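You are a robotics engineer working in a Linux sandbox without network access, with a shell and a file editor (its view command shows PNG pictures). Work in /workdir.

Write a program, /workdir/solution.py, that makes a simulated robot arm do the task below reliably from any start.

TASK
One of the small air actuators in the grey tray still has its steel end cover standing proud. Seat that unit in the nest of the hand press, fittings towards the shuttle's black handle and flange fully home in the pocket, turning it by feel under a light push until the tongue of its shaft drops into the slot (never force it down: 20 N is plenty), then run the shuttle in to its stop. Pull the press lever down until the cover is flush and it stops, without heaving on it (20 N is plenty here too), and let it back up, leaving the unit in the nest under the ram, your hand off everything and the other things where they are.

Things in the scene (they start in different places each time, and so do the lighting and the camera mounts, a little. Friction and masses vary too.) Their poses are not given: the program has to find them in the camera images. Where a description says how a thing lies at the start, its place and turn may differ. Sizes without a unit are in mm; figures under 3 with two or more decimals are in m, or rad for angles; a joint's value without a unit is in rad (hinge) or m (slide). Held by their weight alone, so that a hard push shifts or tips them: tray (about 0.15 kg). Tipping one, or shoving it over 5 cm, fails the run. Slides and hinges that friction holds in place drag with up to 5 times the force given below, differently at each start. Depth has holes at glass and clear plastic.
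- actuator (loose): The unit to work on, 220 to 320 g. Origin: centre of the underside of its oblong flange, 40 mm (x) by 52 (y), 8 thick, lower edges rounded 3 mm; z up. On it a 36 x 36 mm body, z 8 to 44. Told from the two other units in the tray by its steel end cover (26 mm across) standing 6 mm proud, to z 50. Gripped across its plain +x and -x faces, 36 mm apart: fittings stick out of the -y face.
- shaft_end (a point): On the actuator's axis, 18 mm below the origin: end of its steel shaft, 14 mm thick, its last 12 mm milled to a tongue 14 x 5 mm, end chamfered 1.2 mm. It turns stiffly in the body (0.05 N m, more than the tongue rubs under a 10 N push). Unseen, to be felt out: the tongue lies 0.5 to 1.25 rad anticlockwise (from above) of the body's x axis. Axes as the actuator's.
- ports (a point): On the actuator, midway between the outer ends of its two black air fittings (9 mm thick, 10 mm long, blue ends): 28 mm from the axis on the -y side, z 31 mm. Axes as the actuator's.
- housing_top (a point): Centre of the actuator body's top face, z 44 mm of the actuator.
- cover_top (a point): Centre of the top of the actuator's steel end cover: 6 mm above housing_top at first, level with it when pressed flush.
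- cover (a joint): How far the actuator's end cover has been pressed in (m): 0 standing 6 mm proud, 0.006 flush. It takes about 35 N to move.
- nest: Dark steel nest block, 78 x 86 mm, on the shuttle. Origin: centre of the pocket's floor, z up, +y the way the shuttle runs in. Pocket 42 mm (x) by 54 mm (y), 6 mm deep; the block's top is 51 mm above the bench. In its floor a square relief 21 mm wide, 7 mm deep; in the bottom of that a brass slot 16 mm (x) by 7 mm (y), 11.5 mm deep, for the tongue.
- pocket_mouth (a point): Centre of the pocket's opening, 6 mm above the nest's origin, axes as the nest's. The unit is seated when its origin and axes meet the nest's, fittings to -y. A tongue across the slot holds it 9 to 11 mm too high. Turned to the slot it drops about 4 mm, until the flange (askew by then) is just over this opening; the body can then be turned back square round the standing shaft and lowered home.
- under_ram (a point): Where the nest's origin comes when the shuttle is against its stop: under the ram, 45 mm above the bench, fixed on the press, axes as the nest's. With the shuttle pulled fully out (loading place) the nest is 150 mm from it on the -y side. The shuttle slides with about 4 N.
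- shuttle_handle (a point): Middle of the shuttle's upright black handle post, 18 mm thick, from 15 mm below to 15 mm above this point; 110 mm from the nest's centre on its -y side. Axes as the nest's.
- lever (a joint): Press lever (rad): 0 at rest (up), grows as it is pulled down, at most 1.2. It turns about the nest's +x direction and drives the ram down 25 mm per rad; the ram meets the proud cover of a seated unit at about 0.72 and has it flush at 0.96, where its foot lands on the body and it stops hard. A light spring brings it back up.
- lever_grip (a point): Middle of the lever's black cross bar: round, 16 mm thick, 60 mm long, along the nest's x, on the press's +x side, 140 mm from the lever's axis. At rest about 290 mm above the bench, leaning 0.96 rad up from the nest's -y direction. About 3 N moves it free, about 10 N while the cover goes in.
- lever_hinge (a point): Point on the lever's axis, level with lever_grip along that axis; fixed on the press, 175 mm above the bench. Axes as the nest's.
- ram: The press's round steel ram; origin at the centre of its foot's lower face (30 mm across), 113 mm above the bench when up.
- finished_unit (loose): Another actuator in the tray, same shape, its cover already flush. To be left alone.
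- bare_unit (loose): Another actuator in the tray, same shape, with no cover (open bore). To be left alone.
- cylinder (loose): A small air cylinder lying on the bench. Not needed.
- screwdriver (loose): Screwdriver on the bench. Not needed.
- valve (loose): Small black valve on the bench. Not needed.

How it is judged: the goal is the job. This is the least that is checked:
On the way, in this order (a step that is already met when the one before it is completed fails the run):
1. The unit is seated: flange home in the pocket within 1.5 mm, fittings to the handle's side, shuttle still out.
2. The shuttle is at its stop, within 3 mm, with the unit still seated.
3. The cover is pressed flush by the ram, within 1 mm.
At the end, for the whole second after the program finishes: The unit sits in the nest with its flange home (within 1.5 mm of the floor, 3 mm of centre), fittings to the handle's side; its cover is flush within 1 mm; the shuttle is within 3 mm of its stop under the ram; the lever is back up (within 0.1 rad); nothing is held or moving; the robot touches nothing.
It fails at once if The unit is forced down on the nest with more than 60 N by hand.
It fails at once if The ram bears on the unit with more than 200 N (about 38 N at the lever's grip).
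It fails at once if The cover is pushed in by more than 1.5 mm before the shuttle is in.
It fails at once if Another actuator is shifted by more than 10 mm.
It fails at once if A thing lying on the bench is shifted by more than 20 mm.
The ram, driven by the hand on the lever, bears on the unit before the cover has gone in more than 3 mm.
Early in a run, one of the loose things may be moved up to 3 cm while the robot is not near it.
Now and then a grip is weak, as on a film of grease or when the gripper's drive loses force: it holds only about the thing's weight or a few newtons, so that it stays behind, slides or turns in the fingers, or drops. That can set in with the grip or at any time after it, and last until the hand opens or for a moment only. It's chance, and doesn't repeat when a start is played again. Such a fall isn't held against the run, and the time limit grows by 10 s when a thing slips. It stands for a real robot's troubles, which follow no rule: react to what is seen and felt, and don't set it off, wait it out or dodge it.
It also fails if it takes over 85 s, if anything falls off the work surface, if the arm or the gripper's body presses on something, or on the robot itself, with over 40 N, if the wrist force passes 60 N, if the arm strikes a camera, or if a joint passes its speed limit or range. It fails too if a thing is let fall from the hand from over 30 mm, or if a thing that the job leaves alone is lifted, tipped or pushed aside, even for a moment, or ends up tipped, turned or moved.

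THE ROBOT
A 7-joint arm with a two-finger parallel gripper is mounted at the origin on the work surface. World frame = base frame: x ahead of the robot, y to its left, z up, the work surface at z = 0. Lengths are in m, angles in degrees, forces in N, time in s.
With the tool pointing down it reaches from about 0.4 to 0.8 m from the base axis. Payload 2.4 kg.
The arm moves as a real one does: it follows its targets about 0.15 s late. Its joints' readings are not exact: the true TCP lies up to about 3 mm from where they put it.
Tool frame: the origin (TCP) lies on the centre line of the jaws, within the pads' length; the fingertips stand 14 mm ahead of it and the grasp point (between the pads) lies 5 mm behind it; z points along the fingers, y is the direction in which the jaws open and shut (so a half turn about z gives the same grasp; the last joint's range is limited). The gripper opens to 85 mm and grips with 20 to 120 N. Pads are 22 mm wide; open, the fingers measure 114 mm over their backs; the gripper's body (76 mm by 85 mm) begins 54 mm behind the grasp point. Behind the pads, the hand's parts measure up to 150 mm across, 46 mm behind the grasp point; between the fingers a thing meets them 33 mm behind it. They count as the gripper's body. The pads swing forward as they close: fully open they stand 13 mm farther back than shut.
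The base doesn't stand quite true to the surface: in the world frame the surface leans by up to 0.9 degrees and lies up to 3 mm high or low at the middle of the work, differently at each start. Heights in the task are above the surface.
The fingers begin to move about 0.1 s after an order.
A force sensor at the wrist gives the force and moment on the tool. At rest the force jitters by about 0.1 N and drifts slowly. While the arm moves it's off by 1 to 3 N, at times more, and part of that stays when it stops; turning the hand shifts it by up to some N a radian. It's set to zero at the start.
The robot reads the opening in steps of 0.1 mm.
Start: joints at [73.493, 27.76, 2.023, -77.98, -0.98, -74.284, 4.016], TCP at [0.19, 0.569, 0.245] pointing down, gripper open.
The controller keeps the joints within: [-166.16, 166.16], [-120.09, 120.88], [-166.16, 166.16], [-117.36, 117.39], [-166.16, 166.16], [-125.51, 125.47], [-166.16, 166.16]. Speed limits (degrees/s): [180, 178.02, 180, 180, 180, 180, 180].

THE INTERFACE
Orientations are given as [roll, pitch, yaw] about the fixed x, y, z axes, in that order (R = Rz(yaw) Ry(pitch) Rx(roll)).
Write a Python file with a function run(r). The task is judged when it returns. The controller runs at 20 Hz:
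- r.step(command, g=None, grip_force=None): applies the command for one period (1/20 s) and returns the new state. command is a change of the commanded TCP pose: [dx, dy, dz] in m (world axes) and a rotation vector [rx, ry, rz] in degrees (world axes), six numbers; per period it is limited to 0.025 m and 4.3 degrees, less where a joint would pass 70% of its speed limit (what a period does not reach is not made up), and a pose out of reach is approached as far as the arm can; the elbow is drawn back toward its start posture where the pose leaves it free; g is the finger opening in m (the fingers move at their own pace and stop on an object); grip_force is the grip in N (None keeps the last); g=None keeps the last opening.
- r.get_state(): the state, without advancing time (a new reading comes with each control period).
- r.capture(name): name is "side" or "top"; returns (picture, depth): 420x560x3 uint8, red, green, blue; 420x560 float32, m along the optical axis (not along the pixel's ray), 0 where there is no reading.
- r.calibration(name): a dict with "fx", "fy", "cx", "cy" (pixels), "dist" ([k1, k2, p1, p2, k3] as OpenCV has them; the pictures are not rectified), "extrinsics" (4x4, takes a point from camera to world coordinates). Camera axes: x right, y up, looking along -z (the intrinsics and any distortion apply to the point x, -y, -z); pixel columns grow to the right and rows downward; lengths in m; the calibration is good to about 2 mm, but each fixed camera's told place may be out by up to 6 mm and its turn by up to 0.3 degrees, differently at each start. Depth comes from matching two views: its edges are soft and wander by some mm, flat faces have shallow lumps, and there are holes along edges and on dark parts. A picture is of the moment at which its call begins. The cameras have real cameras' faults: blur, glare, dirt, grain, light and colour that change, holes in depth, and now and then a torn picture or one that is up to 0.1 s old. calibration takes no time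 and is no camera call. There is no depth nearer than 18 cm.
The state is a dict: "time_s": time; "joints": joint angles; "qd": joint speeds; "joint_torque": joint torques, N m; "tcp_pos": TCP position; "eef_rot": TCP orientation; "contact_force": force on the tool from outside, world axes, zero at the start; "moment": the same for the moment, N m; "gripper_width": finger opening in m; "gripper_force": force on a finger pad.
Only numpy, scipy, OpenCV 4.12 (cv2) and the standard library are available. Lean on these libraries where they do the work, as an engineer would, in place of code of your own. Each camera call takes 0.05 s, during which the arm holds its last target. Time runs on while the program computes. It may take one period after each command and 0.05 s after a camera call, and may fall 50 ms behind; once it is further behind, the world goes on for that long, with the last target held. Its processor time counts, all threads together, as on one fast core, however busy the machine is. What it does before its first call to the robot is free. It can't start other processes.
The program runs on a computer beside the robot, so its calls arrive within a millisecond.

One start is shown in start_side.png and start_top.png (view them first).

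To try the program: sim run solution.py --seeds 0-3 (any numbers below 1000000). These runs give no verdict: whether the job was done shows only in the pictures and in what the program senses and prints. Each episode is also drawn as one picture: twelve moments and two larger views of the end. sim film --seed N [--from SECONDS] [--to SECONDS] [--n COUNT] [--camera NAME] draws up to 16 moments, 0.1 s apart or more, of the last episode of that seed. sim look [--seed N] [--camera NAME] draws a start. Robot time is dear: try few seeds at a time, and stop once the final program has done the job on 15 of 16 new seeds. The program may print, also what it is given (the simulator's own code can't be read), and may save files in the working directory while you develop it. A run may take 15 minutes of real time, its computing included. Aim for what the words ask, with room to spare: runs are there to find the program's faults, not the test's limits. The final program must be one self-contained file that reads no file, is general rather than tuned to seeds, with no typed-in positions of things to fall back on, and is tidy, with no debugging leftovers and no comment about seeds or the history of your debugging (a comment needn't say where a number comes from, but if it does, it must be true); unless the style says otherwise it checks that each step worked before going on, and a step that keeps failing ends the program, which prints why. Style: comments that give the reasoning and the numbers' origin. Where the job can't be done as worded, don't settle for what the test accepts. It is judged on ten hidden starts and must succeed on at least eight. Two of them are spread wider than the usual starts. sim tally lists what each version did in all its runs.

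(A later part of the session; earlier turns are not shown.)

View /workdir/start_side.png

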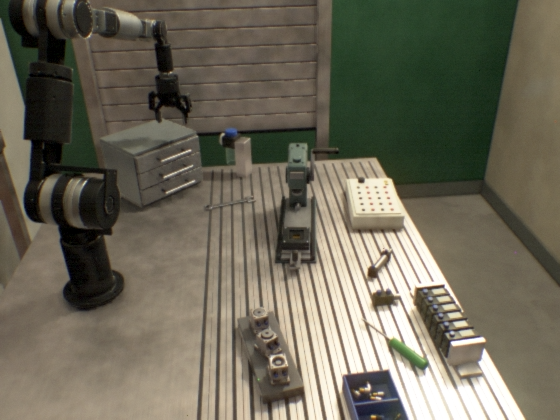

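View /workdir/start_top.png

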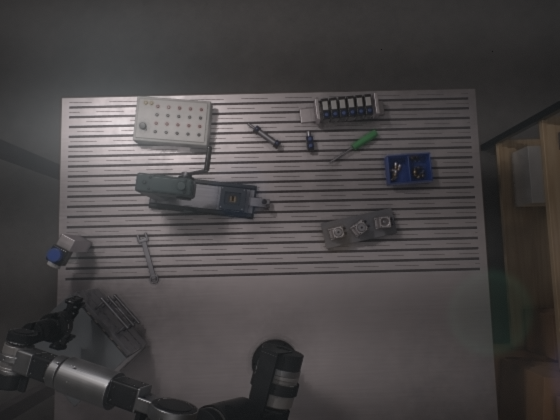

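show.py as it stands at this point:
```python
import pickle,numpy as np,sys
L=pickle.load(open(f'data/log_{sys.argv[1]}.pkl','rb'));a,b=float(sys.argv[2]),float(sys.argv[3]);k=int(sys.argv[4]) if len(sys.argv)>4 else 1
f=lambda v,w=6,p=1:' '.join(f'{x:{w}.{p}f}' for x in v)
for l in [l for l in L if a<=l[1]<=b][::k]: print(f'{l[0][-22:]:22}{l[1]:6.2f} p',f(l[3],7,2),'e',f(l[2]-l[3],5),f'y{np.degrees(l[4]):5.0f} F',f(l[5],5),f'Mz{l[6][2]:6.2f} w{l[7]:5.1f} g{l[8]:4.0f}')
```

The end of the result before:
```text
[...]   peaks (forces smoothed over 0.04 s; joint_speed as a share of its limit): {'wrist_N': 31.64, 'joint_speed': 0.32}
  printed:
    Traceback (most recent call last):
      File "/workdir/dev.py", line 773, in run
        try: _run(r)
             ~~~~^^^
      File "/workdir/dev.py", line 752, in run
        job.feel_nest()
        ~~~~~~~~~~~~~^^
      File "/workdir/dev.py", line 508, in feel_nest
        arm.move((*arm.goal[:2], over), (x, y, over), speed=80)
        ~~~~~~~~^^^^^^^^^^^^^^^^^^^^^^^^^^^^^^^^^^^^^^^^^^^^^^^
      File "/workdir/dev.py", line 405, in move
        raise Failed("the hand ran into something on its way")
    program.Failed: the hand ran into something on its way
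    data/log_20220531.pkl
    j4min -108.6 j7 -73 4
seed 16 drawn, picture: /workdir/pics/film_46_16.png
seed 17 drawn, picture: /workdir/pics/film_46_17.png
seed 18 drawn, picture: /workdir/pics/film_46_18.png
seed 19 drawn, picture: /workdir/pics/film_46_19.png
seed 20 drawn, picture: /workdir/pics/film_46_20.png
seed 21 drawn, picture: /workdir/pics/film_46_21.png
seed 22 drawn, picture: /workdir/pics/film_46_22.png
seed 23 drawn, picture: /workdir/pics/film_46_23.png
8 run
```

```bash
cd /workdir; echo 18; python3 show.py 20119958 5.3 7 1;echo 23; python3 show.py 20220531 5.3 7 2; echo 17; python3 show.py 20176045 16 18 4; python3 show.py 20176045 21.5 27 2; echo 20; python3 show.py 20212045 14.4 22.5 2
```

View /workdir/pics/film_46_20.png

```text
18
feel_nest/move/wait     5.30 p  -31.01   -0.33   22.33 e  -0.0   0.0  -0.0 y   90 F  -4.1  -0.8  26.5 Mz -0.00 w  0.0 g  13
feel_nest/move/wait     5.35 p  -31.01   -0.34   22.32 e  -0.0   0.0  -0.0 y   90 F  -4.5  -0.4  28.4 Mz -0.01 w  0.0 g  14
23
17
pick/tare              16.02 p -109.24 -356.37    7.35 e  -0.3  -0.3  -0.6 y   75 F   0.1  -0.1   0.1 Mz -0.00 w 62.0 g   0
pick/fingers           16.23 p -109.26 -356.32    7.32 e  -0.2  -0.3  -0.5 y   75 F   0.1  -0.0   0.1 Mz  0.02 w 48.8 g   0
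pick/fingers           16.43 p -109.09 -356.42    7.47 e  -0.5  -0.2  -0.7 y   75 F  -0.8   1.9  17.8 Mz  0.00 w 35.1 g  72
pick                   16.62 p -109.90 -355.72    8.01 e   0.3  -0.8   5.6 y   75 F  -0.2  -0.2  -2.9 Mz  0.03 w 35.1 g  70
pick                   16.82 p -110.40 -355.44   14.72 e   0.8  -1.0   5.7 y   75 F   0.1  -0.0  -2.8 Mz -0.00 w 35.2 g  56
pick                   17.02 p -109.62 -355.99   22.52 e   0.0  -0.5   4.7 y   75 F  -0.1   0.0  -2.9 Mz  0.00 w 35.2 g  55
pick/settle            17.23 p -109.25 -356.14   27.27 e  -0.3  -0.4  -0.1 y   75 F  -0.1  -0.0  -2.9 Mz -0.00 w 35.2 g  55
pick/tare              17.43 p -109.52 -356.04   27.41 e  -0.1  -0.5  -0.2 y   75 F  -0.0   0.0  -3.0 Mz  0.02 w 35.2 g  55
seat/move              17.62 p -109.85 -355.98   28.50 e   0.3  -0.5   8.5 y   75 F   0.1   0.0  -0.5 Mz -0.01 w 35.2 g  55
seat/move              17.82 p -110.00 -355.94   46.69 e   0.8   0.4  23.7 y   76 F  -0.1   0.1  -1.0 Mz -0.04 w 35.2 g  55
seat/find_relief/touch 21.52 p    8.06   -8.19   44.52 e  -0.1  -0.4  -1.7 y   90 F  -0.0   0.0   0.1 Mz -0.01 w 35.2 g  55
seat/find_relief/touch 21.62 p    8.06   -8.19   43.52 e  -0.1  -0.4  -1.7 y   90 F  -0.0   0.1  -0.1 Mz  0.01 w 35.2 g  55
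seat/find_relief/touch 21.73 p    8.06   -8.19   42.52 e  -0.1  -0.4  -1.7 y   90 F   0.2  -0.0  -0.2 Mz -0.01 w 35.2 g  55
seat/find_relief/touch 21.82 p    8.06   -8.20   41.53 e  -0.1  -0.3  -1.7 y   90 F   0.1  -0.0  -0.0 Mz -0.01 w 35.2 g  55
seat/find_relief/touch 21.93 p    8.09   -8.27   40.54 e  -0.2  -0.3  -1.7 y   90 F   0.1  -0.1   0.0 Mz  0.02 w 35.2 g  55
seat/find_relief/touch 22.02 p    8.09   -8.27   39.54 e  -0.2  -0.3  -1.7 y   90 F  -0.0   0.1  -0.2 Mz -0.02 w 35.2 g  55
seat/find_relief/touch 22.12 p    8.10   -8.27   38.54 e  -0.2  -0.3  -1.7 y   90 F   0.1   0.0   0.1 Mz -0.00 w 35.2 g  55
seat/find_relief/touch 22.23 p    8.16   -8.31   37.97 e  -0.2  -0.2   1.2 y   90 F  -1.5   0.0   8.0 Mz -0.00 w 35.2 g  55
seat/find_relief/touch 22.32 p    8.17   -8.31   37.97 e  -0.2  -0.2   1.2 y   90 F  -1.3   0.0   7.1 Mz  0.00 w 35.2 g  55
seat/find_relief/move  22.43 p    8.06   -8.33   38.21 e  -0.1  -0.2   1.7 y   90 F   0.5   0.1   1.5 Mz -0.02 w 35.2 g  55
seat/find_relief/wait  22.52 p    7.48   -8.47   38.64 e   0.5  -0.1   1.3 y   90 F   0.1  -0.1   0.3 Mz  0.02 w 35.2 g  54
seat/find_relief/touch 22.62 p    7.35   -8.39   39.14 e   0.6   0.9   0.8 y   90 F   0.1  -0.0   0.2 Mz  0.01 w 35.2 g  54
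seat/find_relief/touch 22.73 p    7.24   -8.12   39.37 e   0.7   1.6   0.6 y   90 F   0.0  -0.1   0.1 Mz  0.00 w 35.2 g  54
seat/find_relief/touch 22.82 p    7.69   -7.68   39.74 e   0.2   2.1   0.2 y   90 F   0.1  -0.1   0.3 Mz  0.01 w 35.2 g  54
seat/find_relief/touch 22.93 p    8.02   -6.51   40.09 e  -0.1   2.0  -0.1 y   90 F   0.1   0.0   0.1 Mz -0.00 w 35.2 g  54
seat/find_relief/touch 23.02 p    8.07   -5.31   40.33 e  -0.1   1.8  -0.4 y   90 F   0.0  -0.6   0.2 Mz  0.01 w 35.2 g  54
seat/find_relief/touch 23.12 p    8.14   -4.10   40.54 e  -0.2   1.6  -0.6 y   90 F   0.0  -0.6   0.3 Mz -0.00 w 35.2 g  53
seat/find_relief/touch 23.23 p    8.20   -2.83   40.74 e  -0.3   1.3  -0.8 y   90 F   0.0  -0.5   0.4 Mz -0.01 w 35.2 g  52
seat/find_relief/touch 23.32 p    8.26   -1.65   40.94 e  -0.3   1.1  -1.0 y   90 F   0.1  -0.6   0.2 Mz -0.01 w 35.2 g  51
seat/find_relief/touch 23.43 p    8.29   -0.57   41.00 e  -0.4   1.0  -1.0 y   90 F  -0.1  -0.7   0.3 Mz  0.01 w 35.2 g  50
seat/find_relief/touch 23.52 p    8.32    0.36   40.92 e  -0.4   1.1  -1.0 y   90 F  -0.3  -0.9   2.7 Mz -0.00 w 35.2 g  50
seat/find_relief/touch 23.62 p    8.37    1.35   40.87 e  -0.4   1.1  -0.9 y   90 F  -0.4  -0.9   3.7 Mz -0.00 w 35.2 g  53
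seat/find_relief/touch 23.73 p    8.40    2.38   40.76 e  -0.5   1.1  -0.8 y   90 F  -0.1  -0.9   3.7 Mz -0.00 w 35.2 g  55
seat/find_relief/touch 23.82 p    8.40    3.36   40.63 e  -0.5   0.1  -0.7 y   90 F   0.1  -0.7   4.3 Mz -0.02 w 35.2 g  55
seat/find_relief/touch 23.93 p    8.38    3.80   40.54 e  -0.5  -0.3  -0.6 y   90 F   0.5  -0.7   4.5 Mz  0.01 w 35.2 g  55
seat/find_relief/move  24.02 p    8.30    3.80   40.56 e  -0.4  -0.3   3.8 y   90 F   0.9  -0.8   3.4 Mz -0.00 w 35.2 g  55
seat/find_relief/move  24.12 p    7.01    3.55   41.70 e   0.9  -0.1   8.6 y   90 F  -0.1  -0.1  -0.6 Mz  0.01 w 35.2 g  55
seat/find_relief/move  24.23 p    7.05    3.97   46.54 e   0.9  -1.7   5.2 y   90 F   0.0   0.1  -0.1 Mz -0.01 w 35.2 g  55
seat/find_relief/move  24.32 p    7.96    4.22   50.76 e  -0.0  -6.6   1.0 y   90 F   0.1   0.2   0.3 Mz -0.01 w 35.2 g  55
eat/find_relief/settle 24.43 p    8.62    2.24   52.27 e  -0.7  -5.8  -0.5 y   90 F   0.0   0.1  -0.0 Mz  0.00 w 35.2 g  55
eat/find_relief/settle 24.52 p    8.78   -0.48   52.48 e  -0.8  -3.1  -0.7 y   90 F   0.1  -0.0  -0.2 Mz  0.00 w 35.2 g  55
eat/find_relief/settle 24.62 p    8.40   -2.13   52.21 e  -0.5  -1.4  -0.4 y   90 F  -0.1   0.0   0.3 Mz -0.01 w 35.2 g  55
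eat/find_relief/settle 24.73 p    8.25   -2.68   52.11 e  -0.3  -0.9  -0.3 y   90 F   0.0  -0.0   0.2 Mz  0.01 w 35.2 g  55
seat/find_relief/tare  24.82 p    8.20   -2.91   52.12 e  -0.3  -0.6  -0.3 y   90 F  -0.0   0.0   0.2 Mz  0.01 w 35.2 g  55
seat/find_relief/touch 24.93 p    8.15   -3.08   52.14 e  -0.2  -0.5  -0.9 y   90 F   0.0   0.0   0.0 Mz  0.00 w 35.2 g  55
seat/find_relief/touch 25.02 p    8.00   -3.22   52.04 e  -0.1  -0.3  -1.7 y   90 F  -0.0  -0.1  -0.2 Mz -0.01 w 35.2 g  55
seat/find_relief/touch 25.12 p    7.97   -3.32   51.81 e  -0.0  -0.2  -2.5 y   90 F  -0.0  -0.0   0.1 Mz -0.01 w 35.2 g  55
seat/find_relief/touch 25.23 p    8.23   -3.30   51.07 e  -0.3  -0.2  -2.8 y   90 F  -0.0  -0.0   0.1 Mz  0.01 w 35.2 g  55
seat/find_relief/touch 25.32 p    8.16   -3.35   49.72 e  -0.2  -0.2  -2.4 y   90 F  -0.1   0.0   0.0 Mz -0.01 w 35.2 g  55
seat/find_relief/touch 25.43 p    8.09   -3.45   48.37 e  -0.2  -0.1  -2.1 y   90 F  -0.2   0.0  -0.0 Mz -0.01 w 35.2 g  55
seat/find_relief/touch 25.52 p    8.09   -3.52   47.20 e  -0.2  -0.0  -1.9 y   90 F   0.0   0.0  -0.2 Mz -0.00 w 35.2 g  55
seat/find_relief/touch 25.62 p    8.11   -3.59   46.14 e  -0.2   0.0  -1.8 y   90 F   0.0  -0.1  -0.0 Mz -0.01 w 35.2 g  55
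seat/find_relief/touch 25.73 p    8.14   -3.60   45.13 e  -0.2   0.1  -1.8 y   90 F  -0.0   0.5   0.7 Mz -0.01 w 35.2 g  55
seat/find_relief/touch 25.82 p    8.31   -3.53   44.25 e  -0.4  -0.0  -2.0 y   90 F   0.1   0.6  -0.4 Mz -0.03 w 35.2 g  55
seat/find_relief/touch 25.93 p    8.11   -3.63   43.10 e  -0.2   0.1  -1.8 y   90 F   0.0   0.5  -0.3 Mz -0.01 w 35.2 g  55
seat/find_relief/touch 26.02 p    8.07   -3.68   42.05 e  -0.1   0.1  -1.8 y   90 F   0.1   0.4   0.0 Mz -0.03 w 35.2 g  55
seat/find_relief/touch 26.12 p    8.07   -3.56   41.03 e  -0.1   0.0  -1.7 y   90 F  -0.0   0.2  -0.4 Mz -0.02 w 35.2 g  55
seat/find_relief/touch 26.23 p    8.11   -3.50   40.16 e  -0.2  -0.0  -1.9 y   90 F  -0.8   0.0   5.2 Mz -0.01 w 35.2 g  55
seat/find_relief/touch 26.32 p    8.23   -3.39   39.98 e  -0.3  -0.1   1.2 y   90 F  -1.0   0.3   6.7 Mz -0.03 w 35.2 g  56
seat/find_relief/move  26.43 p    8.19   -3.40   40.08 e  -0.3  -0.1   1.5 y   90 F   0.2   0.2   3.7 Mz  0.00 w 35.2 g  56
seat/find_relief/wait  26.52 p    7.73   -3.51   40.40 e   0.2  -0.0   1.6 y   90 F   0.1   0.3   0.1 Mz -0.01 w 35.2 g  55
seat/find_relief/touch 26.62 p    7.38   -3.59   40.91 e   0.6   0.5   1.1 y   90 F   0.1   0.5  -0.1 Mz -0.00 w 35.2 g  55
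seat/find_relief/touch 26.73 p    7.26   -3.49   41.26 e   0.7   1.5   0.7 y   90 F   0.1   0.2  -0.1 Mz -0.02 w 35.2 g  55
seat/find_relief/touch 26.82 p    7.41   -3.11   41.54 e   0.5   2.1   0.4 y   90 F   0.0   0.0   0.0 Mz -0.01 w 35.2 g  55
seat/find_relief/touch 26.93 p    7.83   -1.99   41.93 e   0.1   2.0   0.0 y   90 F  -0.0   0.0  -0.4 Mz -0.00 w 35.2 g  55
20
pick/tare              14.43 p -100.08 -251.38    8.34 e  -0.3  -0.3  -1.2 y   77 F   0.1   0.0   0.2 Mz  0.00 w 62.0 g   0
pick/fingers           14.53 p -100.06 -251.35    8.32 e  -0.3  -0.3  -1.2 y   77 F  -0.1   0.0  -0.0 Mz  0.01 w 62.0 g   0
pick/fingers           14.63 p -100.08 -251.34    8.30 e  -0.3  -0.3  -1.2 y   77 F   0.0  -0.0  -0.1 Mz  0.00 w 56.1 g   0
pick/fingers           14.73 p -100.09 -251.33    8.29 e  -0.3  -0.3  -1.2 y   77 F   0.0   0.0   0.0 Mz  0.02 w 41.3 g   0
pick/fingers           14.83 p  -99.94 -251.38    8.53 e  -0.5  -0.3  -1.4 y   77 F  -2.7  -0.0  23.0 Mz  0.02 w 35.2 g  68
pick                   14.93 p  -99.95 -251.38    8.54 e  -0.7  -0.2   0.3 y   77 F  -2.3   0.1  21.5 Mz  0.00 w 35.2 g  68
pick                   15.03 p -100.02 -251.24    8.73 e  -0.7  -0.4   3.5 y   77 F   0.2  -0.0  -3.4 Mz  0.00 w 35.2 g  69
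pick                   15.13 p -101.18 -250.34   10.25 e   0.4  -1.3   5.4 y   77 F  -0.1   0.1  -3.1 Mz  0.01 w 35.2 g  69
pick                   15.23 p -102.16 -250.54   13.56 e   1.4  -1.1   5.5 y   77 F  -0.1   0.0  -3.2 Mz  0.02 w 35.2 g  69
pick                   15.33 p -101.61 -251.00   17.70 e   0.9  -0.6   4.7 y   77 F   0.0  -0.0  -2.8 Mz  0.01 w 35.2 g  69
pick                   15.43 p -100.97 -251.13   21.63 e   0.2  -0.5   4.2 y   77 F  -0.1  -0.0  -2.9 Mz -0.01 w 35.2 g  69
pick/settle            15.53 p -100.78 -251.13   25.22 e   0.0  -0.5   2.3 y   77 F  -0.1   0.0  -3.0 Mz  0.00 w 35.2 g  69
pick/settle            15.63 p -100.45 -251.21   27.75 e  -0.3  -0.4  -0.2 y   77 F  -0.1   0.0  -2.9 Mz -0.01 w 35.2 g  69
pick/settle            15.73 p -100.50 -251.18   28.36 e  -0.2  -0.4  -0.8 y   77 F  -0.0  -0.1  -2.9 Mz  0.02 w 35.2 g  69
pick/tare              15.83 p -100.67 -251.16   28.37 e  -0.1  -0.5  -0.8 y   77 F   0.0  -0.0  -2.9 Mz  0.00 w 35.2 g  69
pick/tare              15.93 p -100.72 -251.19   28.38 e  -0.0  -0.4  -0.8 y   77 F   0.0  -0.1  -2.8 Mz  0.01 w 35.2 g  69
seat/move              16.03 p -100.83 -251.23   28.57 e   0.1  -0.4   3.9 y   78 F   0.0  -0.0  -0.4 Mz -0.01 w 35.2 g  69
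seat/move              16.13 p -101.22 -251.17   31.60 e   0.5  -0.5  12.2 y   78 F  -0.0   0.1  -1.4 Mz  0.00 w 35.2 g  69
seat/move              16.23 p -101.32 -251.19   40.58 e   0.6  -0.4  21.1 y   79 F   0.0  -0.0  -1.7 Mz -0.01 w 35.2 g  69
seat/move              16.33 p -100.87 -251.15   55.72 e   1.6   2.7  22.0 y   79 F  -0.1  -0.1   0.3 Mz  0.01 w 35.2 g  69
seat/move              16.43 p  -99.10 -249.32   72.29 e   4.0  10.1  14.9 y   80 F  -0.1  -0.4   1.0 Mz  0.01 w 35.2 g  69
seat/move              16.53 p  -95.74 -243.16   84.50 e   7.5  19.0   5.6 y   81 F  -0.2  -0.5   1.0 Mz -0.01 w 35.2 g  69
seat/move              16.63 p  -90.31 -231.03   90.04 e  10.1  24.6   0.1 y   81 F  -0.1  -0.4   0.4 Mz  0.01 w 35.2 g  69
seat/move              16.73 p  -82.89 -213.63   91.49 e  10.7  25.0  -1.4 y   82 F  -0.1   0.0   0.2 Mz -0.01 w 35.2 g  69
seat/move              16.83 p  -75.03 -195.87   91.88 e  10.9  25.0  -1.7 y   83 F  -0.1  -0.0  -0.4 Mz -0.00 w 35.2 g  69
seat/move              16.93 p  -67.09 -178.12   91.91 e  11.0  25.0  -1.8 y   84 F  -0.1   0.0   0.3 Mz -0.02 w 35.2 g  69
seat/move              17.03 p  -59.07 -160.33   91.91 e  11.1  25.0  -1.8 y   84 F  -0.0  -0.0   0.6 Mz -0.01 w 35.2 g  69
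seat/move              17.13 p  -51.03 -142.54   91.91 e  11.1  25.0  -1.8 y   85 F  -0.1   0.0   0.0 Mz -0.01 w 35.2 g  69
seat/move              17.23 p  -42.91 -124.70   91.82 e  11.1  24.9  -1.7 y   86 F  -0.1  -0.0  -0.0 Mz -0.01 w 35.2 g  69
seat/move              17.33 p  -34.75 -106.78   91.56 e  11.0  24.8  -1.4 y   86 F  -0.1   0.0   0.4 Mz -0.02 w 35.2 g  69
seat/move              17.43 p  -26.67  -88.96   91.33 e  10.9  24.8  -1.2 y   87 F  -0.1   0.1   0.1 Mz -0.02 w 35.2 g  69
seat/move              17.53 p  -18.59  -71.19   91.19 e  10.8  24.7  -1.2 y   88 F  -0.0   0.0   0.4 Mz  0.01 w 35.2 g  69
seat/move              17.63 p  -10.54  -53.44   90.90 e   8.7  23.9  -4.5 y   88 F   0.0   0.0   0.7 Mz -0.02 w 35.2 g  69
seat/move              17.73 p   -3.67  -36.14   88.56 e   5.0  22.4 -10.0 y   89 F   0.3   0.1   0.8 Mz -0.02 w 35.2 g  69
seat/move              17.83 p   -0.16  -20.18   82.29 e   2.0  17.5 -12.6 y   90 F   0.1   0.2   0.1 Mz -0.02 w 35.2 g  69
seat/move              17.93 p    1.09   -7.27   73.73 e   0.8  10.7  -9.5 y   90 F   0.1   0.3  -0.5 Mz -0.02 w 35.2 g  69
seat/find_relief/move  18.03 p    1.21    0.70   67.14 e   0.7   3.9  -5.4 y   90 F  -0.1   0.3  -0.6 Mz -0.01 w 35.2 g  69
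seat/find_relief/move  18.13 p    2.22    4.08   63.91 e  -0.3   0.5  -7.6 y   90 F  -0.3   0.1   0.3 Mz -0.00 w 35.2 g  69
seat/find_relief/move  18.23 p    3.19    5.01   60.22 e  -1.3  -0.4  -8.1 y   90 F   0.1  -0.0   0.7 Mz -0.00 w 35.2 g  69
eat/find_relief/settle 18.33 p    2.20    5.41   55.50 e  -0.3  -0.8  -3.4 y   90 F  -0.1   0.0  -0.7 Mz  0.02 w 35.2 g  69
eat/find_relief/settle 18.43 p    1.83    5.32   53.54 e   0.0  -0.7  -1.4 y   90 F  -0.1  -0.1  -0.2 Mz  0.01 w 35.2 g  69
seat/find_relief/tare  18.53 p    2.13    5.20   53.35 e  -0.3  -0.6  -1.2 y   90 F  -0.1   0.0   0.0 Mz -0.03 w 35.2 g  69
seat/find_relief/tare  18.63 p    2.14    5.07   53.18 e  -0.3  -0.5  -1.0 y   90 F  -0.1  -0.0   0.0 Mz -0.01 w 35.2 g  69
seat/find_relief/touch 18.73 p    2.09    4.98   52.98 e  -0.2  -0.4  -1.8 y   90 F   0.0   0.1   0.0 Mz  0.00 w 35.2 g  69
seat/find_relief/touch 18.83 p    2.20    4.98   52.68 e  -0.3  -0.4  -2.5 y   90 F   0.0   0.1   0.2 Mz  0.00 w 35.2 g  69
seat/find_relief/touch 18.93 p    2.20    4.96   51.84 e  -0.3  -0.4  -2.7 y   90 F   0.0   0.0  -0.1 Mz  0.02 w 35.2 g  69
seat/find_relief/touch 19.03 p    2.10    4.94   50.69 e  -0.2  -0.3  -2.5 y   90 F   0.0  -0.0  -0.1 Mz  0.01 w 35.2 g  69
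seat/find_relief/touch 19.13 p    2.05    4.92   49.57 e  -0.2  -0.3  -2.4 y   90 F   0.1   0.0  -0.0 Mz  0.02 w 35.2 g  69
seat/find_relief/touch 19.23 p    2.04    4.92   48.52 e  -0.2  -0.3  -2.4 y   90 F   0.1   0.0  -0.3 Mz  0.01 w 35.2 g  69
seat/find_relief/touch 19.33 p    2.04    4.93   47.51 e  -0.2  -0.3  -2.4 y   90 F   0.0   0.1   0.1 Mz  0.01 w 35.2 g  69
seat/find_relief/touch 19.43 p    2.03    4.93   46.50 e  -0.2  -0.3  -2.4 y   90 F  -0.0   0.1   0.0 Mz  0.01 w 35.2 g  69
seat/find_relief/touch 19.53 p    2.03    4.93   45.50 e  -0.2  -0.3  -2.4 y   90 F   0.0   0.1   0.1 Mz  0.01 w 35.2 g  69
seat/find_relief/touch 19.63 p    2.03    4.93   44.50 e  -0.2  -0.3  -2.4 y   90 F   0.0  -0.1  -0.1 Mz  0.03 w 35.2 g  69
seat/find_relief/touch 19.73 p    2.03    4.93   43.50 e  -0.2  -0.3  -2.4 y   90 F   0.1  -0.0   0.0 Mz -0.01 w 35.2 g  69
seat/find_relief/touch 19.83 p    2.03    4.93   42.50 e  -0.2  -0.3  -2.4 y   90 F  -0.1   0.0  -0.1 Mz  0.02 w 35.2 g  69
seat/find_relief/touch 19.93 p    2.03    4.93   41.49 e  -0.2  -0.3  -2.4 y   90 F  -0.0   0.0  -0.0 Mz  0.00 w 35.2 g  69
seat/find_relief/touch 20.03 p    2.03    4.93   40.50 e  -0.2  -0.3  -2.4 y   90 F  -0.0  -0.0   0.1 Mz -0.00 w 35.2 g  69
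seat/find_relief/touch 20.13 p    2.13    4.89   40.08 e  -0.3  -0.3   1.1 y   90 F  -2.0   0.1   9.1 Mz  0.02 w 35.2 g  70
seat/find_relief/touch 20.23 p    2.20    4.91   40.18 e  -0.3  -0.3   1.0 y   90 F  -0.7   0.0   4.6 Mz -0.02 w 35.2 g  70
seat/find_relief/move  20.33 p    1.88    4.89   40.58 e  -0.0  -0.3   1.5 y   90 F   0.0   0.0   0.2 Mz  0.02 w 35.2 g  69
seat/find_relief/wait  20.43 p    1.44    4.79   41.29 e   0.4  -0.2   0.8 y   90 F   0.0   0.0  -0.0 Mz  0.01 w 35.2 g  69
seat/find_relief/touch 20.53 p    1.40    4.79   41.96 e   0.5   0.8   0.1 y   90 F   0.0   0.1   0.1 Mz  0.02 w 35.2 g  69
seat/find_relief/touch 20.63 p    1.29    5.01   42.20 e   0.6   1.6  -0.1 y   90 F   0.1   0.0  -0.1 Mz  0.00 w 35.2 g  69
seat/find_relief/touch 20.73 p    1.59    5.45   42.45 e   0.3   2.1  -0.4 y   90 F   0.1  -0.0  -0.1 Mz  0.00 w 35.2 g  69
seat/find_relief/touch 20.83 p    1.98    6.52   42.80 e  -0.1   2.1  -0.7 y   90 F   0.0   0.0  -0.2 Mz -0.01 w 35.2 g  69
seat/find_relief/touch 20.93 p    2.07    7.83   43.04 e  -0.2   1.8  -1.0 y   90 F  -0.2  -0.4   0.2 Mz  0.01 w 35.5 g  38
seat/find_relief/touch 21.03 p    2.16    9.08   43.33 e  -0.3   1.5  -1.3 y   90 F  -0.4  -0.4   1.9 Mz  0.01 w 35.7 g  23
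seat/find_relief/touch 21.13 p    2.22   10.22   43.59 e  -0.4   1.4  -1.5 y   90 F  -1.4  -1.8   7.9 Mz  0.02 w 34.8 g  75
seat/find_relief/touch 21.23 p    2.34   10.40   43.73 e  -0.5  -1.2  -1.7 y   90 F  -0.3  -2.2   2.1 Mz  0.01 w 34.8 g  75
seat/find_relief/touch 21.33 p    2.35   10.38   43.72 e  -0.5  -1.7  -1.7 y   90 F  -0.6  -1.9   2.6 Mz  0.02 w 34.8 g  75
seat/find_relief/touch 21.43 p    2.44   10.25   43.69 e  -0.6  -2.5  -1.6 y   90 F  -0.8  -0.7   3.7 Mz -0.01 w 34.8 g  75
seat/find_relief/touch 21.53 p    2.72    9.82   43.61 e  -0.8  -3.1  -1.5 y   90 F  -0.5   1.2   5.8 Mz  0.01 w 34.8 g  75
seat/find_relief/touch 21.63 p    2.96    8.91   43.52 e  -1.1   1.5  -1.5 y   90 F   0.1   1.9   7.5 Mz  0.01 w 34.8 g  75
seat/find_relief/touch 21.73 p    2.94    8.82   43.51 e  -1.1   1.6  -1.4 y   90 F   1.1  -0.4   7.4 Mz  0.01 w 34.8 g  75
seat/move              21.83 p    2.86    9.03   43.52 e  -1.0   0.6  -1.9 y   90 F   0.6  -1.5   7.8 Mz  0.01 w 34.8 g  75
seat/move              21.93 p    2.86    9.03   43.51 e  -0.8   0.5  -1.9 y   88 F   0.6  -1.3   7.7 Mz -0.01 w 34.8 g  75
seat/move              22.03 p    2.61    9.54   43.45 e  -0.2  -0.0  -1.9 y   84 F   1.7  -1.6  10.9 Mz  0.01 w 34.8 g  76
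seat/move              22.13 p    2.51    9.90   43.43 e   0.3  -0.5  -1.9 y   79 F  -0.6  -0.5  11.8 Mz  0.01 w 34.8 g  76
seat/move              22.23 p    2.82   10.02   43.42 e   0.4  -0.6  -1.9 y   75 F  -1.0   0.3  12.4 Mz  0.02 w 34.8 g  76
seat/move              22.33 p    3.23   10.02   43.41 e   0.1  -0.7  -1.8 y   73 F  -1.2   0.5  12.7 Mz  0.04 w 34.8 g  76
seat/touch             22.43 p    3.48   10.02   43.39 e  -0.1  -0.7   1.0 y   73 F  -1.2   0.3  13.2 Mz  0.03 w 34.8 g  76
```

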